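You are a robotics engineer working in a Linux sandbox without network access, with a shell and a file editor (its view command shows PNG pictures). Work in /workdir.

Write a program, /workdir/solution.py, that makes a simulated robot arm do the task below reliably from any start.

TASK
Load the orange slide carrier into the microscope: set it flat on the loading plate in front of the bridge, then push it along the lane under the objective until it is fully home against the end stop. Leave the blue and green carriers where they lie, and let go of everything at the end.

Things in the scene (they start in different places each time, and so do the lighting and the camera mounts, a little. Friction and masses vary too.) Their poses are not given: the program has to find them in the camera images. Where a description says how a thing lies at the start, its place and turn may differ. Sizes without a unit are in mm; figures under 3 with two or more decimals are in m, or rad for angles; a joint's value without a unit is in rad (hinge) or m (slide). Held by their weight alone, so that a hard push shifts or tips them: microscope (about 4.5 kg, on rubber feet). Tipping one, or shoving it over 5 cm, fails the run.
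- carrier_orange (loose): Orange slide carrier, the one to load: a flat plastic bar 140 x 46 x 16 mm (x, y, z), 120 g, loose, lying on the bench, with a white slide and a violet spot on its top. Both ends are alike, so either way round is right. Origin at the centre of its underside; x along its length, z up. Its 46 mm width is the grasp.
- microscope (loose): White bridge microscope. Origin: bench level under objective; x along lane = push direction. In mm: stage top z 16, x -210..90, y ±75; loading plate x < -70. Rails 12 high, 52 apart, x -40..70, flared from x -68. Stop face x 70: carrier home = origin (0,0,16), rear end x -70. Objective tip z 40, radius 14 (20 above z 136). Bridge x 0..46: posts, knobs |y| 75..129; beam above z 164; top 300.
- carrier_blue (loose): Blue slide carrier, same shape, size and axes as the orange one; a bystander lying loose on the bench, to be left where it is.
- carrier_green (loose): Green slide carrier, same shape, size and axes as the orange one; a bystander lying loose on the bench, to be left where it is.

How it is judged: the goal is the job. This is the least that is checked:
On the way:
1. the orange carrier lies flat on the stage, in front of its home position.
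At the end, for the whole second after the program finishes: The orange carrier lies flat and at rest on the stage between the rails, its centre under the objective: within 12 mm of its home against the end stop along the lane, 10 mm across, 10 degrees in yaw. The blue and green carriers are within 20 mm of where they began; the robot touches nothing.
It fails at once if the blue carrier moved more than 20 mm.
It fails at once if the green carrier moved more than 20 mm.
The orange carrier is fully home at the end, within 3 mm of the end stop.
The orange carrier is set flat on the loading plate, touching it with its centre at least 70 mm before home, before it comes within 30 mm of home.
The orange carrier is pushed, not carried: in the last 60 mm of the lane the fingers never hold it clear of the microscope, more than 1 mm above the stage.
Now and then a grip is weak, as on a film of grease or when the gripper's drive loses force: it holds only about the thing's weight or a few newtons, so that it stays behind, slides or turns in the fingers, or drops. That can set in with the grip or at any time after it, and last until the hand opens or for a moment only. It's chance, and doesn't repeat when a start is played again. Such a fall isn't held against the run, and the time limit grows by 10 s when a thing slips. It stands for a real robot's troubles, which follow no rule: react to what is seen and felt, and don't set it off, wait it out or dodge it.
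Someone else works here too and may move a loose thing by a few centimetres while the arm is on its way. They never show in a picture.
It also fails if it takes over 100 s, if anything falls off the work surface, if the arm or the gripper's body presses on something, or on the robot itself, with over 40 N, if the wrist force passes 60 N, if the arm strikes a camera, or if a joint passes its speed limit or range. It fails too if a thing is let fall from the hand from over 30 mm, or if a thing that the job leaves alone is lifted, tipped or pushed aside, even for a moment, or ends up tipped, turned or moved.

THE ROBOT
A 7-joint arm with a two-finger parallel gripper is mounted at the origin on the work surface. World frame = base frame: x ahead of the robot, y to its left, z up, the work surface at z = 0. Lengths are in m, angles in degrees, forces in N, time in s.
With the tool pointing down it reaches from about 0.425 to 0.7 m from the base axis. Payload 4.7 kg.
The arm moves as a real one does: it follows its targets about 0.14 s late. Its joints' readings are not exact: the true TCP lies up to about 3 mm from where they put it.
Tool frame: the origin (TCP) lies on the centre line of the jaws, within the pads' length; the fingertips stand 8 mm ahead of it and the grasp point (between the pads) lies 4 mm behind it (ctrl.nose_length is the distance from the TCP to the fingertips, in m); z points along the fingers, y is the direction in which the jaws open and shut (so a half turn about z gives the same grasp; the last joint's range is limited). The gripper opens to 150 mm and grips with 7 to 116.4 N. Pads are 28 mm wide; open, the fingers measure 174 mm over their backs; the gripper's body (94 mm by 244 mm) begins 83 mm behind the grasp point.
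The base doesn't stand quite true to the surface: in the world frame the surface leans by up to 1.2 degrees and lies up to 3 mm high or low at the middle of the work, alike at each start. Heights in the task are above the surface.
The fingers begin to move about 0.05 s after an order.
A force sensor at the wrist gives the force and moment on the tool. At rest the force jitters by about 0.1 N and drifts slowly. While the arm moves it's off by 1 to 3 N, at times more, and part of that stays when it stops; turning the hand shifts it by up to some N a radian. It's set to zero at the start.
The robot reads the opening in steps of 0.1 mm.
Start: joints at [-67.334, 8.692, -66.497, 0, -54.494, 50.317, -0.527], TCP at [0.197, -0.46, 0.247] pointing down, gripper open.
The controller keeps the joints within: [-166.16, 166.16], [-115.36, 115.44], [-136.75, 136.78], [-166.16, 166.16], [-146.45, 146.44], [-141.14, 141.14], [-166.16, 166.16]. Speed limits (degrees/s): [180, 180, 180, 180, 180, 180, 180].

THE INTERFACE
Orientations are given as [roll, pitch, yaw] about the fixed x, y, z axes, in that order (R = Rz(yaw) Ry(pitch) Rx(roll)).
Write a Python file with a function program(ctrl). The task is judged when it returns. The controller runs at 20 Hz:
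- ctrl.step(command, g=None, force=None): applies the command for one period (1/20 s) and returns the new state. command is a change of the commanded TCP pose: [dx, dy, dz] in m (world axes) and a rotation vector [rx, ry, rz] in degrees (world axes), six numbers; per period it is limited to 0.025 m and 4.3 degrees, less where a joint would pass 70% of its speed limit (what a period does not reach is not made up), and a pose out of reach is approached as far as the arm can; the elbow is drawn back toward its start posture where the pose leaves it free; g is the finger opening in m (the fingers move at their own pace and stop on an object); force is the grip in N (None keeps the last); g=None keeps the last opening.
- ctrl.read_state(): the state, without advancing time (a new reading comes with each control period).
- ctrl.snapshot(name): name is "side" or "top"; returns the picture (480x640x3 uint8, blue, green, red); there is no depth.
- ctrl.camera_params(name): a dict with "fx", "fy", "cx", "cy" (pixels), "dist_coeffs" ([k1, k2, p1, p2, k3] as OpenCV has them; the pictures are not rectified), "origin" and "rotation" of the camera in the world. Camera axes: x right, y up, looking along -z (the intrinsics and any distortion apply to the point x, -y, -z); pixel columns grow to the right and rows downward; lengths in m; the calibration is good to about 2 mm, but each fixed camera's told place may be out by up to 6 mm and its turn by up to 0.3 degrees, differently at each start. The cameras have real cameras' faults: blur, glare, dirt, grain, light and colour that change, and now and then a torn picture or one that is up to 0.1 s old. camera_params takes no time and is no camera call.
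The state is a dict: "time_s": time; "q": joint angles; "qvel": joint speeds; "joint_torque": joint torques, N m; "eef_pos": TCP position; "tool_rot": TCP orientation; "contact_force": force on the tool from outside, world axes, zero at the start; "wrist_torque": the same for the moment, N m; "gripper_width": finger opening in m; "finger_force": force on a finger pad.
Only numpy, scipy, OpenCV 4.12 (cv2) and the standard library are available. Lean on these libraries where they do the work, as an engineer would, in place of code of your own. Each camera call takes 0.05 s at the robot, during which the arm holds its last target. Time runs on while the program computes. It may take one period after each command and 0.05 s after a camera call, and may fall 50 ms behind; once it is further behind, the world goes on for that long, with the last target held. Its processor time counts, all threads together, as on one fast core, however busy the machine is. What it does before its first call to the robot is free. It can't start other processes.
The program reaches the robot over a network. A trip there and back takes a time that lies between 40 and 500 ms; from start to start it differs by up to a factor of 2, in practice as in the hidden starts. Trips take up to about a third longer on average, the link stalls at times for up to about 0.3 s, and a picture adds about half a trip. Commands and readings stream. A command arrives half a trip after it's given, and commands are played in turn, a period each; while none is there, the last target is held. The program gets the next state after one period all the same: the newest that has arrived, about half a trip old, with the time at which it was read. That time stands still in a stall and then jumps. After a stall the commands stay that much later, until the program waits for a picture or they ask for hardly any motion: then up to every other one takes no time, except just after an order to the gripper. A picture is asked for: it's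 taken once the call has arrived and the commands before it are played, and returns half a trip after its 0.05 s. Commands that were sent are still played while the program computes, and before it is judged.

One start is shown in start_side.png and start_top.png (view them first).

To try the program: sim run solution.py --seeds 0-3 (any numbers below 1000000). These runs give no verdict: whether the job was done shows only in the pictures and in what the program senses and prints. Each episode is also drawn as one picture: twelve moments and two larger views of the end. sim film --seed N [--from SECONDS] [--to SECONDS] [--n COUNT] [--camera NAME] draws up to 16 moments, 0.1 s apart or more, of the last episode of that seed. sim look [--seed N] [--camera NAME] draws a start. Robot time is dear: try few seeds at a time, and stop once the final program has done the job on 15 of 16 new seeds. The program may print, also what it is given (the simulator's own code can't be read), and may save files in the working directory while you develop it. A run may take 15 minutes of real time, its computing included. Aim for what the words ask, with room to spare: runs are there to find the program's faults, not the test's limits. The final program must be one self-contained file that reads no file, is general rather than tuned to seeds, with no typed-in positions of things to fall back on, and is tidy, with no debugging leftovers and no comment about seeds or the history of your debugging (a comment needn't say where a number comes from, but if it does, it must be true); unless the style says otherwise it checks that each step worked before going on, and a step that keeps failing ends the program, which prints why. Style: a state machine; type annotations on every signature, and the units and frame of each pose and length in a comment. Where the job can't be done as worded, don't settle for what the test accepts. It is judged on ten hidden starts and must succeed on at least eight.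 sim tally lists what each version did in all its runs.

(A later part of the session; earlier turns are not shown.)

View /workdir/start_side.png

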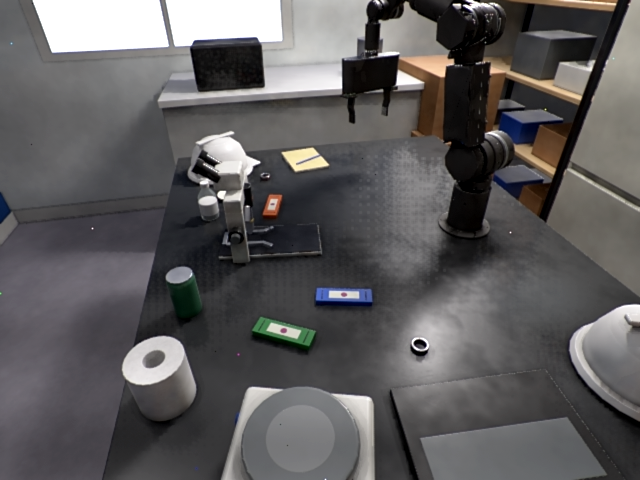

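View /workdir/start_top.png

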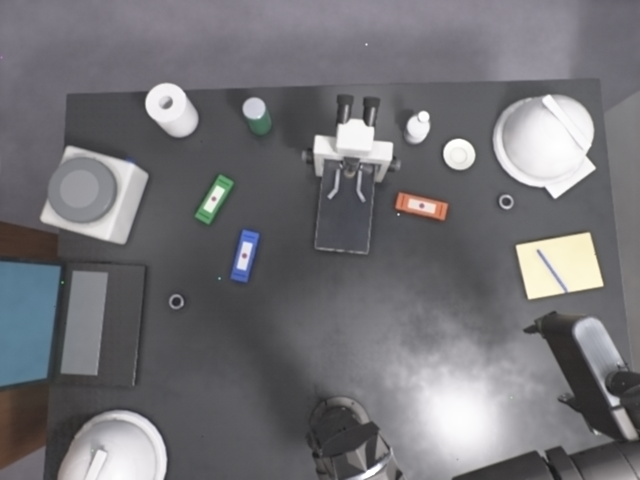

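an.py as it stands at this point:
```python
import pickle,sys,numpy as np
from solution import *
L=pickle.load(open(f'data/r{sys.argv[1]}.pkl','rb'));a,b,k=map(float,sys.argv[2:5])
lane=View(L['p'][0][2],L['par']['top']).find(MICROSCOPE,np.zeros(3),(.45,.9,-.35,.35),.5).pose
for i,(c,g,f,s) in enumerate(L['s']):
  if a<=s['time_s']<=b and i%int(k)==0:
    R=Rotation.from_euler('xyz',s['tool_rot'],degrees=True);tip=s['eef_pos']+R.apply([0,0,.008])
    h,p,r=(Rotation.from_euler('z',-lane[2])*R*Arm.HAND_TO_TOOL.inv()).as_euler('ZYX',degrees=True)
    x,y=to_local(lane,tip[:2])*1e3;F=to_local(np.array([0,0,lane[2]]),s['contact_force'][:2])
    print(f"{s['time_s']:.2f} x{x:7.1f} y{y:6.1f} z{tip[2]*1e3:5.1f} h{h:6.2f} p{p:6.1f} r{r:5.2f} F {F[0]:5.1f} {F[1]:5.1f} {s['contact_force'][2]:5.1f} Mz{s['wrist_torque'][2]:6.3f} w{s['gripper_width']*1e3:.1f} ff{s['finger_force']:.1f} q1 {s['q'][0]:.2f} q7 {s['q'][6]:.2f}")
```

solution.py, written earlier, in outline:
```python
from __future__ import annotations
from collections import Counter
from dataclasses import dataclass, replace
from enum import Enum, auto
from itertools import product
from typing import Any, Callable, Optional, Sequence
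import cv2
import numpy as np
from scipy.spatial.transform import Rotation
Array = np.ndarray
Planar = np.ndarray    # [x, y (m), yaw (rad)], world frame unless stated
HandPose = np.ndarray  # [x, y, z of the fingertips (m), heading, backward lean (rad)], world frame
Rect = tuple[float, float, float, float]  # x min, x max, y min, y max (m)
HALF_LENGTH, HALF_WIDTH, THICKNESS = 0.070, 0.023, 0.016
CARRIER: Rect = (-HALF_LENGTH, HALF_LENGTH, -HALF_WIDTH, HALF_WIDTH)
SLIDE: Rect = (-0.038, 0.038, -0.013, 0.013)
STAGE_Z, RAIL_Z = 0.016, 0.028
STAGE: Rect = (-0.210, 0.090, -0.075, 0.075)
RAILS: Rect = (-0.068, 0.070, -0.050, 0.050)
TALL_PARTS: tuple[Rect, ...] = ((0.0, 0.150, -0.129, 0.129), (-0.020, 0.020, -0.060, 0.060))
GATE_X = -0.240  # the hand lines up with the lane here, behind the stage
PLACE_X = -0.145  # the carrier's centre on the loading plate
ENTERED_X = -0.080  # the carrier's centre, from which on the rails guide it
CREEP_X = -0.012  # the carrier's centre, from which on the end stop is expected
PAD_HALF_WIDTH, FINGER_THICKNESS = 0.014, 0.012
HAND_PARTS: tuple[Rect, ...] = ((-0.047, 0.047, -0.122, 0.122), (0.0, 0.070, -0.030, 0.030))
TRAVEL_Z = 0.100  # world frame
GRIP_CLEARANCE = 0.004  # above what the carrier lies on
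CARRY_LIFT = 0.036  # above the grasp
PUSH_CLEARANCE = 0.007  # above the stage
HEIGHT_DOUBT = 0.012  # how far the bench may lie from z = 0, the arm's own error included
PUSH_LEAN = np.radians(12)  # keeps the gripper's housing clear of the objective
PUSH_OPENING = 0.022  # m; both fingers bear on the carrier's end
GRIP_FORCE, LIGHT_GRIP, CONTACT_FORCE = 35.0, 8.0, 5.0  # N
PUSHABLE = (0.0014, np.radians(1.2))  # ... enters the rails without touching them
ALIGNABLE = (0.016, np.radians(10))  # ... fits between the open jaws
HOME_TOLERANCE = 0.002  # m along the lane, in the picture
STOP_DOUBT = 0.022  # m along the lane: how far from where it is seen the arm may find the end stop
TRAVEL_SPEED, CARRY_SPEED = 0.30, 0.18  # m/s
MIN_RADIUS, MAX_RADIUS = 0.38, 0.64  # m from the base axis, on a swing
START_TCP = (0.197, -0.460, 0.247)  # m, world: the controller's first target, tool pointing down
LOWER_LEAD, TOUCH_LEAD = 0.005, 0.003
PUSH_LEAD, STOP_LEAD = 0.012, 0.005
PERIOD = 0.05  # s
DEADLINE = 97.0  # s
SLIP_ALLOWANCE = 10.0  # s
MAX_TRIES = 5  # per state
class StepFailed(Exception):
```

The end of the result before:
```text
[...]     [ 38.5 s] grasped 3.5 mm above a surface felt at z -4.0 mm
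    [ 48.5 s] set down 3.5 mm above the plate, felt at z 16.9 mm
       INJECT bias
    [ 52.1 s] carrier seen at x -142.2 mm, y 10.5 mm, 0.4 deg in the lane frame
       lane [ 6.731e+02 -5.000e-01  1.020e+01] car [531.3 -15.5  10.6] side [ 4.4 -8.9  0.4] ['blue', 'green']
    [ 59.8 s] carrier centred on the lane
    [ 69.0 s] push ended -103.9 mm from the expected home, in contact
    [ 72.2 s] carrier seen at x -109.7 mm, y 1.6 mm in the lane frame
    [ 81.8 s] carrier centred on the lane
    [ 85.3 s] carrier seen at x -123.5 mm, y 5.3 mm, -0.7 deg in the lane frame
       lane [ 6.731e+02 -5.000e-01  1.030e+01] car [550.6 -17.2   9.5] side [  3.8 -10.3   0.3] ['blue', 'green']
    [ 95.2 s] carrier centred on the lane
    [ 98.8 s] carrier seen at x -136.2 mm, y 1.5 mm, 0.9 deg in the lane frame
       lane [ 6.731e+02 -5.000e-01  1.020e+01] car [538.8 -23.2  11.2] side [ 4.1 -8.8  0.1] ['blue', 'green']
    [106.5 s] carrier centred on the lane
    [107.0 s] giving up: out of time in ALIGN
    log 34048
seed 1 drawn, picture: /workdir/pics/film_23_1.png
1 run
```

```bash
cd /workdir; cat > an2.py <<'E'
import pickle,glob,numpy as np
from solution import *
for fn in sorted(glob.glob('data/r*.pkl')):
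  L=pickle.load(open(fn,'rb'));S=L['s'];print(fn)
  T=np.array([s['time_s'] for *_,s in S]);W=np.array([s['gripper_width'] for *_,s in S]);Q=np.array([s['q'] for *_,s in S])
  for i in range(1,len(S)):
    if W[i-1]<.048 and W[i]>=.048 and S[i-3][3]['finger_force']>1.5 and W[i-3]>.044:
      s=S[i-2][3]
      nx=[(t,p) for n,t,p in L['p'] if n=='top' and T[i]<t<T[i]+6]
      if not nx: continue
      v=View(nx[0][1],L['par']['top']);m=v.find(MICROSCOPE,np.zeros(3),(.45,.9,-.35,.35),.5);c=v.find(ORANGE,np.zeros(3),Eyes.BENCH_AREA,1.57,.016)
      if not(m and c): continue
      lane=m.pose
      R=Rotation.from_euler('xyz',s['tool_rot'],degrees=True);tip=s['eef_pos']+R.apply([0,0,.008])
      h=(Rotation.from_euler('z',-lane[2])*R*Arm.HAND_TO_TOOL.inv()).as_euler('ZYX',degrees=True)[0]
      x,y=to_local(lane,tip[:2])*1e3;cx,cy=to_local(lane,c.pose[:2])*1e3;cyaw=np.degrees(wrap(c.pose[2]-lane[2],np.pi))
      def play(j,w=1.0):
        z=Q[0,j]
        for q in Q[:i,j]: z=np.clip(z,q-w/2,q+w/2)
        return (Q[i-1,j]-z)/(w/2)
      print(f"  t{T[i]:5.1f} hand x{x:7.1f} y{y:5.1f} h{h:5.2f} w{W[i-3]*1e3:.1f} | car x{cx:7.1f} y{cy:5.1f} yaw{cyaw:5.2f} | dy{cy-y:5.1f} dyaw{cyaw-h:5.2f} | play q1 {play(0,.2):4.1f} q7 {play(6):4.1f} q4 {play(3,.3):4.1f} q7={Q[i,6]:.1f}")
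E
python3 an2.py; python3 an.py 35218 76 79 3 | cut -c1-130;  python3 an.py 35218 86.5 97 6 | cut -c1-130
```

```text
data/r34048.pkl
  t 47.2 hand x -144.9 y  0.6 h 0.25 w45.8 | car x -142.2 y 10.5 yaw 0.38 | dy  9.9 dyaw 0.12 | play q1  1.0 q7  1.0 q4  0.4 q7=-13.8
  t 81.6 hand x -136.7 y -4.3 h 0.13 w45.9 | car x -123.5 y  5.3 yaw-0.74 | dy  9.7 dyaw-0.86 | play q1 -1.0 q7 -1.0 q4 -0.6 q7=-14.0
  t 95.1 hand x -137.5 y -8.5 h 0.31 w45.7 | car x -136.1 y  1.5 yaw 0.91 | dy 10.0 dyaw 0.60 | play q1 -1.0 q7 -0.1 q4  0.7 q7=-14.6
data/r34304.pkl
  t 20.9 hand x -145.1 y  0.8 h 0.21 w45.8 | car x -151.0 y  4.3 yaw 0.66 | dy  3.5 dyaw 0.46 | play q1 -0.9 q7 -1.0 q4  0.9 q7=8.2
data/r34572.pkl
  t 19.1 hand x -184.3 y 90.9 h23.34 w45.7 | car x -204.9 y 94.8 yaw12.46 | dy  3.9 dyaw-10.88 | play q1 -1.0 q7  1.0 q4  0.9 q7=-17.6
  t 39.0 hand x -188.9 y  0.9 h 0.62 w47.2 | car x -144.9 y -2.3 yaw-0.44 | dy -3.2 dyaw-1.06 | play q1  0.9 q7 -0.2 q4  1.0 q7=-6.8
  t 49.9 hand x -145.1 y  3.6 h 0.24 w45.7 | car x -145.2 y  2.5 yaw 0.40 | dy -1.1 dyaw 0.16 | play q1  1.0 q7 -0.8 q4  0.5 q7=-5.7
data/r34839.pkl
  t 18.4 hand x -174.8 y  0.2 h 0.18 w45.9 | car x -149.2 y  0.1 yaw 1.09 | dy -0.1 dyaw 0.91 | play q1 -1.0 q7  1.0 q4 -0.9 q7=1.5
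data/r35179.pkl
  t 24.9 hand x -145.4 y  0.2 h 0.25 w45.7 | car x -146.0 y  1.8 yaw 0.92 | dy  1.6 dyaw 0.68 | play q1 -1.0 q7 -1.0 q4  0.5 q7=15.5
data/r35218.pkl
  t 19.8 hand x -193.8 y 88.9 h-0.36 w45.7 | car x -211.7 y102.3 yaw 2.80 | dy 13.5 dyaw 3.16 | play q1 -1.0 q7 -1.0 q4 -0.7 q7=11.3
  t 40.8 hand x -173.9 y -0.1 h 0.39 w45.8 | car x -144.2 y  0.3 yaw-0.31 | dy  0.4 dyaw-0.69 | play q1 -1.0 q7 -0.7 q4  0.1 q7=2.2
  t 65.8 hand x -139.0 y -0.5 h 0.84 w45.7 | car x -123.8 y  0.5 yaw 1.32 | dy  1.1 dyaw 0.48 | play q1  1.0 q7  0.9 q4  0.5 q7=1.5
  t 78.5 hand x -139.0 y -1.2 h-0.39 w45.9 | car x -137.4 y -0.4 yaw 1.19 | dy  0.8 dyaw 1.57 | play q1  1.0 q7  0.7 q4  0.2 q7=2.8
data/r35873.pkl
  t 30.4 hand x -145.4 y -0.3 h 0.11 w45.9 | car x -142.5 y  2.7 yaw 0.45 | dy  3.0 dyaw 0.34 | play q1 -1.0 q7 -1.0 q4  0.5 q7=18.8
data/r36586.pkl
  t 19.3 hand x -145.1 y  0.6 h 0.24 w45.6 | car x -144.0 y -1.7 yaw 0.82 | dy -2.4 dyaw 0.58 | play q1  1.0 q7  0.9 q4 -0.6 q7=-10.9
data/r37438.pkl
  t 20.3 hand x -145.2 y  0.3 h 0.32 w46.0 | car x -147.4 y  5.2 yaw 0.50 | dy  4.9 dyaw 0.19 | play q1 -0.9 q7 -0.9 q4  0.9 q7=27.9
76.08 x -124.7 y  -0.7 z 21.3 h -0.49 p  -0.0 r-0.02 F  -0.2  -1.6   4.0 Mz-0.044 w45.9 ff34.7 q1 -2.67 q7 2.86
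76.24 x -124.7 y  -0.7 z 21.3 h -0.49 p  -0.0 r-0.02 F  -0.3  -1.5   6.1 Mz-0.050 w45.9 ff34.7 q1 -2.67 q7 2.86
76.39 x -124.7 y  -0.7 z 21.2 h -0.49 p  -0.2 r-0.01 F   0.5  -1.4  17.2 Mz-0.062 w45.9 ff34.7 q1 -2.67 q7 2.86
76.55 x -126.1 y  -0.8 z 21.2 h -0.39 p  -0.7 r 0.01 F   2.8  -1.1  15.4 Mz-0.067 w45.9 ff34.8 q1 -2.67 q7 2.77
76.67 x -130.7 y  -1.0 z 21.3 h -0.39 p  -0.6 r 0.01 F   3.2  -1.8  15.2 Mz-0.012 w45.9 ff34.8 q1 -2.67 q7 2.76
76.85 x -136.1 y  -1.2 z 21.3 h -0.39 p  -0.6 r 0.01 F   2.2  -1.2  15.3 Mz-0.022 w45.9 ff34.8 q1 -2.67 q7 2.76
76.98 x -138.2 y  -1.3 z 21.3 h -0.39 p  -0.6 r 0.00 F   2.5  -1.5  14.9 Mz-0.014 w45.9 ff34.8 q1 -2.67 q7 2.76
77.14 x -138.6 y  -1.3 z 21.3 h -0.39 p  -0.6 r 0.01 F   2.6  -1.5  15.0 Mz-0.016 w45.9 ff34.8 q1 -2.67 q7 2.76
77.30 x -138.7 y  -1.3 z 21.3 h -0.39 p  -0.6 r 0.01 F   2.6  -1.5  14.8 Mz-0.018 w45.9 ff34.8 q1 -2.67 q7 2.76
77.44 x -138.7 y  -1.3 z 21.3 h -0.39 p  -0.6 r 0.01 F   2.7  -1.3  15.0 Mz-0.021 w45.9 ff34.8 q1 -2.67 q7 2.76
77.59 x -138.7 y  -1.3 z 21.3 h -0.39 p  -0.6 r 0.01 F   2.6  -1.5  14.7 Mz-0.019 w45.9 ff34.8 q1 -2.67 q7 2.76
77.75 x -138.7 y  -1.3 z 21.3 h -0.39 p  -0.6 r 0.01 F   2.6  -1.4  14.8 Mz-0.017 w45.9 ff34.8 q1 -2.67 q7 2.76
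77.89 x -138.7 y  -1.3 z 21.3 h -0.39 p  -0.6 r 0.01 F   2.9  -1.4  14.9 Mz-0.017 w45.9 ff34.8 q1 -2.67 q7 2.76
78.04 x -138.7 y  -1.3 z 21.3 h -0.39 p  -0.6 r 0.01 F   2.7  -1.3  14.7 Mz-0.018 w45.9 ff34.8 q1 -2.67 q7 2.76
78.18 x -138.7 y  -1.3 z 21.3 h -0.39 p  -0.6 r 0.01 F   2.9  -1.6  14.8 Mz-0.009 w45.9 ff34.8 q1 -2.67 q7 2.76
78.33 x -138.7 y  -1.3 z 21.3 h -0.39 p  -0.6 r 0.01 F   3.0  -1.4  14.9 Mz-0.020 w45.9 ff34.8 q1 -2.67 q7 2.76
78.49 x -141.4 y  -1.4 z 19.2 h -0.42 p  -0.3 r-0.01 F   0.2  -0.8   3.9 Mz-0.052 w52.0 ff0.0 q1 -2.67 q7 2.79
78.64 x -145.4 y  -1.5 z 18.4 h -0.46 p   0.2 r-0.03 F  -0.2  -2.3   3.0 Mz-0.058 w74.0 ff0.0 q1 -2.66 q7 2.85
78.79 x -144.3 y  -1.0 z 19.5 h -0.47 p   0.0 r-0.02 F   0.5  -1.9   3.3 Mz-0.055 w75.9 ff0.0 q1 -2.61 q7 2.89
78.94 x -144.3 y  -0.8 z 20.6 h -0.47 p  -0.0 r-0.02 F   0.2  -2.0   3.4 Mz-0.052 w76.0 ff0.0 q1 -2.59 q7 2.92
86.52 x -137.3 y  -0.5 z 33.5 h -1.70 p   0.0 r-0.01 F  -0.1  -1.8   3.1 Mz-0.047 w100.0 ff0.0 q1 -2.60 q7 4.13
86.82 x -137.3 y  -0.5 z 30.5 h -1.70 p   0.0 r-0.01 F  -0.2  -2.1   3.1 Mz-0.055 w100.0 ff0.0 q1 -2.61 q7 4.13
87.11 x -137.2 y  -0.5 z 27.3 h -1.70 p   0.0 r-0.01 F  -0.2  -1.7   3.5 Mz-0.045 w100.0 ff0.0 q1 -2.61 q7 4.14
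87.40 x -137.2 y  -0.5 z 24.3 h -1.70 p  -0.0 r-0.01 F   0.0  -1.3   3.8 Mz-0.060 w100.0 ff0.0 q1 -2.60 q7 4.13
87.71 x -137.3 y  -0.5 z 21.5 h -1.70 p   0.0 r-0.01 F  -0.3  -2.2   3.3 Mz-0.058 w100.0 ff0.0 q1 -2.60 q7 4.13
88.02 x -137.2 y  -0.5 z 21.3 h -1.70 p  -0.0 r-0.01 F  -0.3  -1.8   3.3 Mz-0.059 w52.7 ff0.0 q1 -2.61 q7 4.14
88.25 x -137.2 y  -0.5 z 21.3 h -1.70 p  -0.0 r-0.01 F  -0.2  -1.9   3.7 Mz-0.063 w46.1 ff34.4 q1 -2.60 q7 4.13
88.61 x -137.2 y  -0.5 z 21.3 h -1.70 p  -0.0 r-0.01 F  -0.4  -2.3   3.6 Mz-0.062 w46.1 ff34.4 q1 -2.61 q7 4.13
88.92 x -137.2 y  -0.5 z 21.3 h -1.72 p   0.0 r-0.01 F   0.2  -2.1   3.4 Mz-0.051 w73.2 ff0.0 q1 -2.60 q7 4.15
89.21 x -136.9 y  -0.5 z 21.3 h -1.72 p  -0.0 r-0.01 F   0.1  -1.6   3.6 Mz-0.043 w76.0 ff0.0 q1 -2.61 q7 4.15
89.51 x -142.9 y  -0.8 z 29.0 h -1.70 p   0.9 r-0.07 F  -0.4  -2.6   1.0 Mz-0.049 w76.0 ff0.0 q1 -2.61 q7 4.14
89.79 x -135.3 y  -0.4 z 54.3 h -1.70 p  -0.3 r 0.01 F   1.0  -1.7   4.3 Mz-0.043 w76.0 ff0.0 q1 -2.61 q7 4.14
90.10 x -140.6 y  -0.4 z 60.6 h -1.71 p  -1.7 r 0.11 F   3.8  -0.5   4.9 Mz-0.058 w50.4 ff0.0 q1 -2.57 q7 4.18
90.87 x -244.5 y   0.9 z 57.9 h -1.58 p -12.0 r-0.01 F  -0.9  -1.7   3.2 Mz-0.077 w22.0 ff0.0 q1 -0.63 q7 6.38
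91.17 x -246.3 y  -1.3 z 45.2 h -1.80 p -12.0 r-0.05 F  -1.4  -2.4   2.7 Mz-0.088 w22.0 ff0.0 q1 -0.84 q7 6.46
91.43 x -245.3 y  -1.1 z 39.0 h -1.80 p -12.0 r-0.03 F  -0.9  -1.3   3.2 Mz-0.079 w22.0 ff0.0 q1 -0.83 q7 6.49
91.77 x -244.4 y  -0.8 z 38.5 h -1.78 p -12.1 r-0.02 F  -0.6  -1.7   3.1 Mz-0.081 w22.0 ff0.0 q1 -0.81 q7 6.49
92.04 x -244.5 y  -0.4 z 38.4 h -1.70 p -12.1 r-0.04 F  -0.6  -2.1   2.7 Mz-0.080 w22.0 ff0.0 q1 -0.75 q7 6.49
92.34 x -245.3 y  -0.7 z 36.2 h -1.69 p -12.0 r-0.09 F  -0.9  -2.0   3.0 Mz-0.076 w22.0 ff0.0 q1 -0.74 q7 6.49
92.67 x -246.4 y  -0.8 z 32.8 h -1.69 p -11.8 r-0.10 F  -0.6  -2.1   3.5 Mz-0.099 w22.0 ff0.0 q1 -0.75 q7 6.51
92.96 x -245.5 y  -0.6 z 30.8 h -1.70 p -12.0 r-0.08 F  -0.7  -1.8   3.0 Mz-0.087 w22.0 ff0.0 q1 -0.75 q7 6.52
93.26 x -245.3 y  -0.6 z 27.6 h -1.70 p -12.0 r-0.07 F  -0.7  -1.8   2.7 Mz-0.089 w22.0 ff0.0 q1 -0.75 q7 6.53
93.56 x -245.2 y  -0.5 z 25.2 h -1.70 p -12.0 r-0.06 F  -0.4  -1.6   2.9 Mz-0.075 w22.0 ff0.0 q1 -0.75 q7 6.54
93.87 x -244.9 y  -0.5 z 23.2 h -1.70 p -12.0 r-0.06 F  -1.1  -2.3   3.5 Mz-0.076 w22.0 ff0.0 q1 -0.75 q7 6.55
94.16 x -241.4 y  -0.2 z 20.1 h -1.67 p -11.8 r-0.08 F  -0.2  -2.2   3.3 Mz-0.084 w22.0 ff0.0 q1 -0.74 q7 6.53
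94.44 x -233.9 y   0.4 z 22.7 h -1.56 p -12.0 r-0.09 F  -0.6  -1.9   2.9 Mz-0.086 w22.0 ff0.0 q1 -0.75 q7 6.43
94.77 x -226.4 y  -0.6 z 23.2 h -1.65 p -12.0 r-0.10 F  -1.1  -2.3   3.0 Mz-0.096 w22.0 ff0.0 q1 -0.94 q7 6.33
95.07 x -218.7 y  -1.0 z 23.3 h -1.66 p -12.0 r-0.12 F  -0.7  -1.7   3.8 Mz-0.085 w22.0 ff0.2 q1 -1.05 q7 6.23
95.34 x -211.8 y  -0.6 z 23.2 h -1.70 p -12.0 r-0.07 F  -1.1  -1.7   2.8 Mz-0.090 w22.0 ff0.1 q1 -1.12 q7 6.16
95.65 x -203.9 y  -0.5 z 23.2 h -1.70 p -12.0 r-0.06 F  -0.8  -2.2   2.8 Mz-0.097 w22.0 ff0.1 q1 -1.20 q7 6.08
95.96 x -196.5 y  -0.5 z 23.3 h -1.70 p -12.0 r-0.05 F  -0.7  -1.6   3.0 Mz-0.084 w22.0 ff0.1 q1 -1.27 q7 6.00
96.25 x -189.8 y  -0.5 z 23.3 h -1.70 p -12.0 r-0.05 F  -1.2  -1.9   2.9 Mz-0.095 w22.0 ff0.1 q1 -1.33 q7 5.93
96.57 x -188.4 y   0.1 z 22.0 h -1.98 p -11.1 r-0.05 F -15.5  -0.8   6.6 Mz-0.094 w22.0 ff1.3 q1 -1.31 q7 6.21
96.86 x -178.9 y  -0.6 z 23.0 h -1.86 p -11.8 r-0.03 F  -1.4  -2.7   3.1 Mz-0.112 w22.0 ff0.0 q1 -1.45 q7 5.95
```

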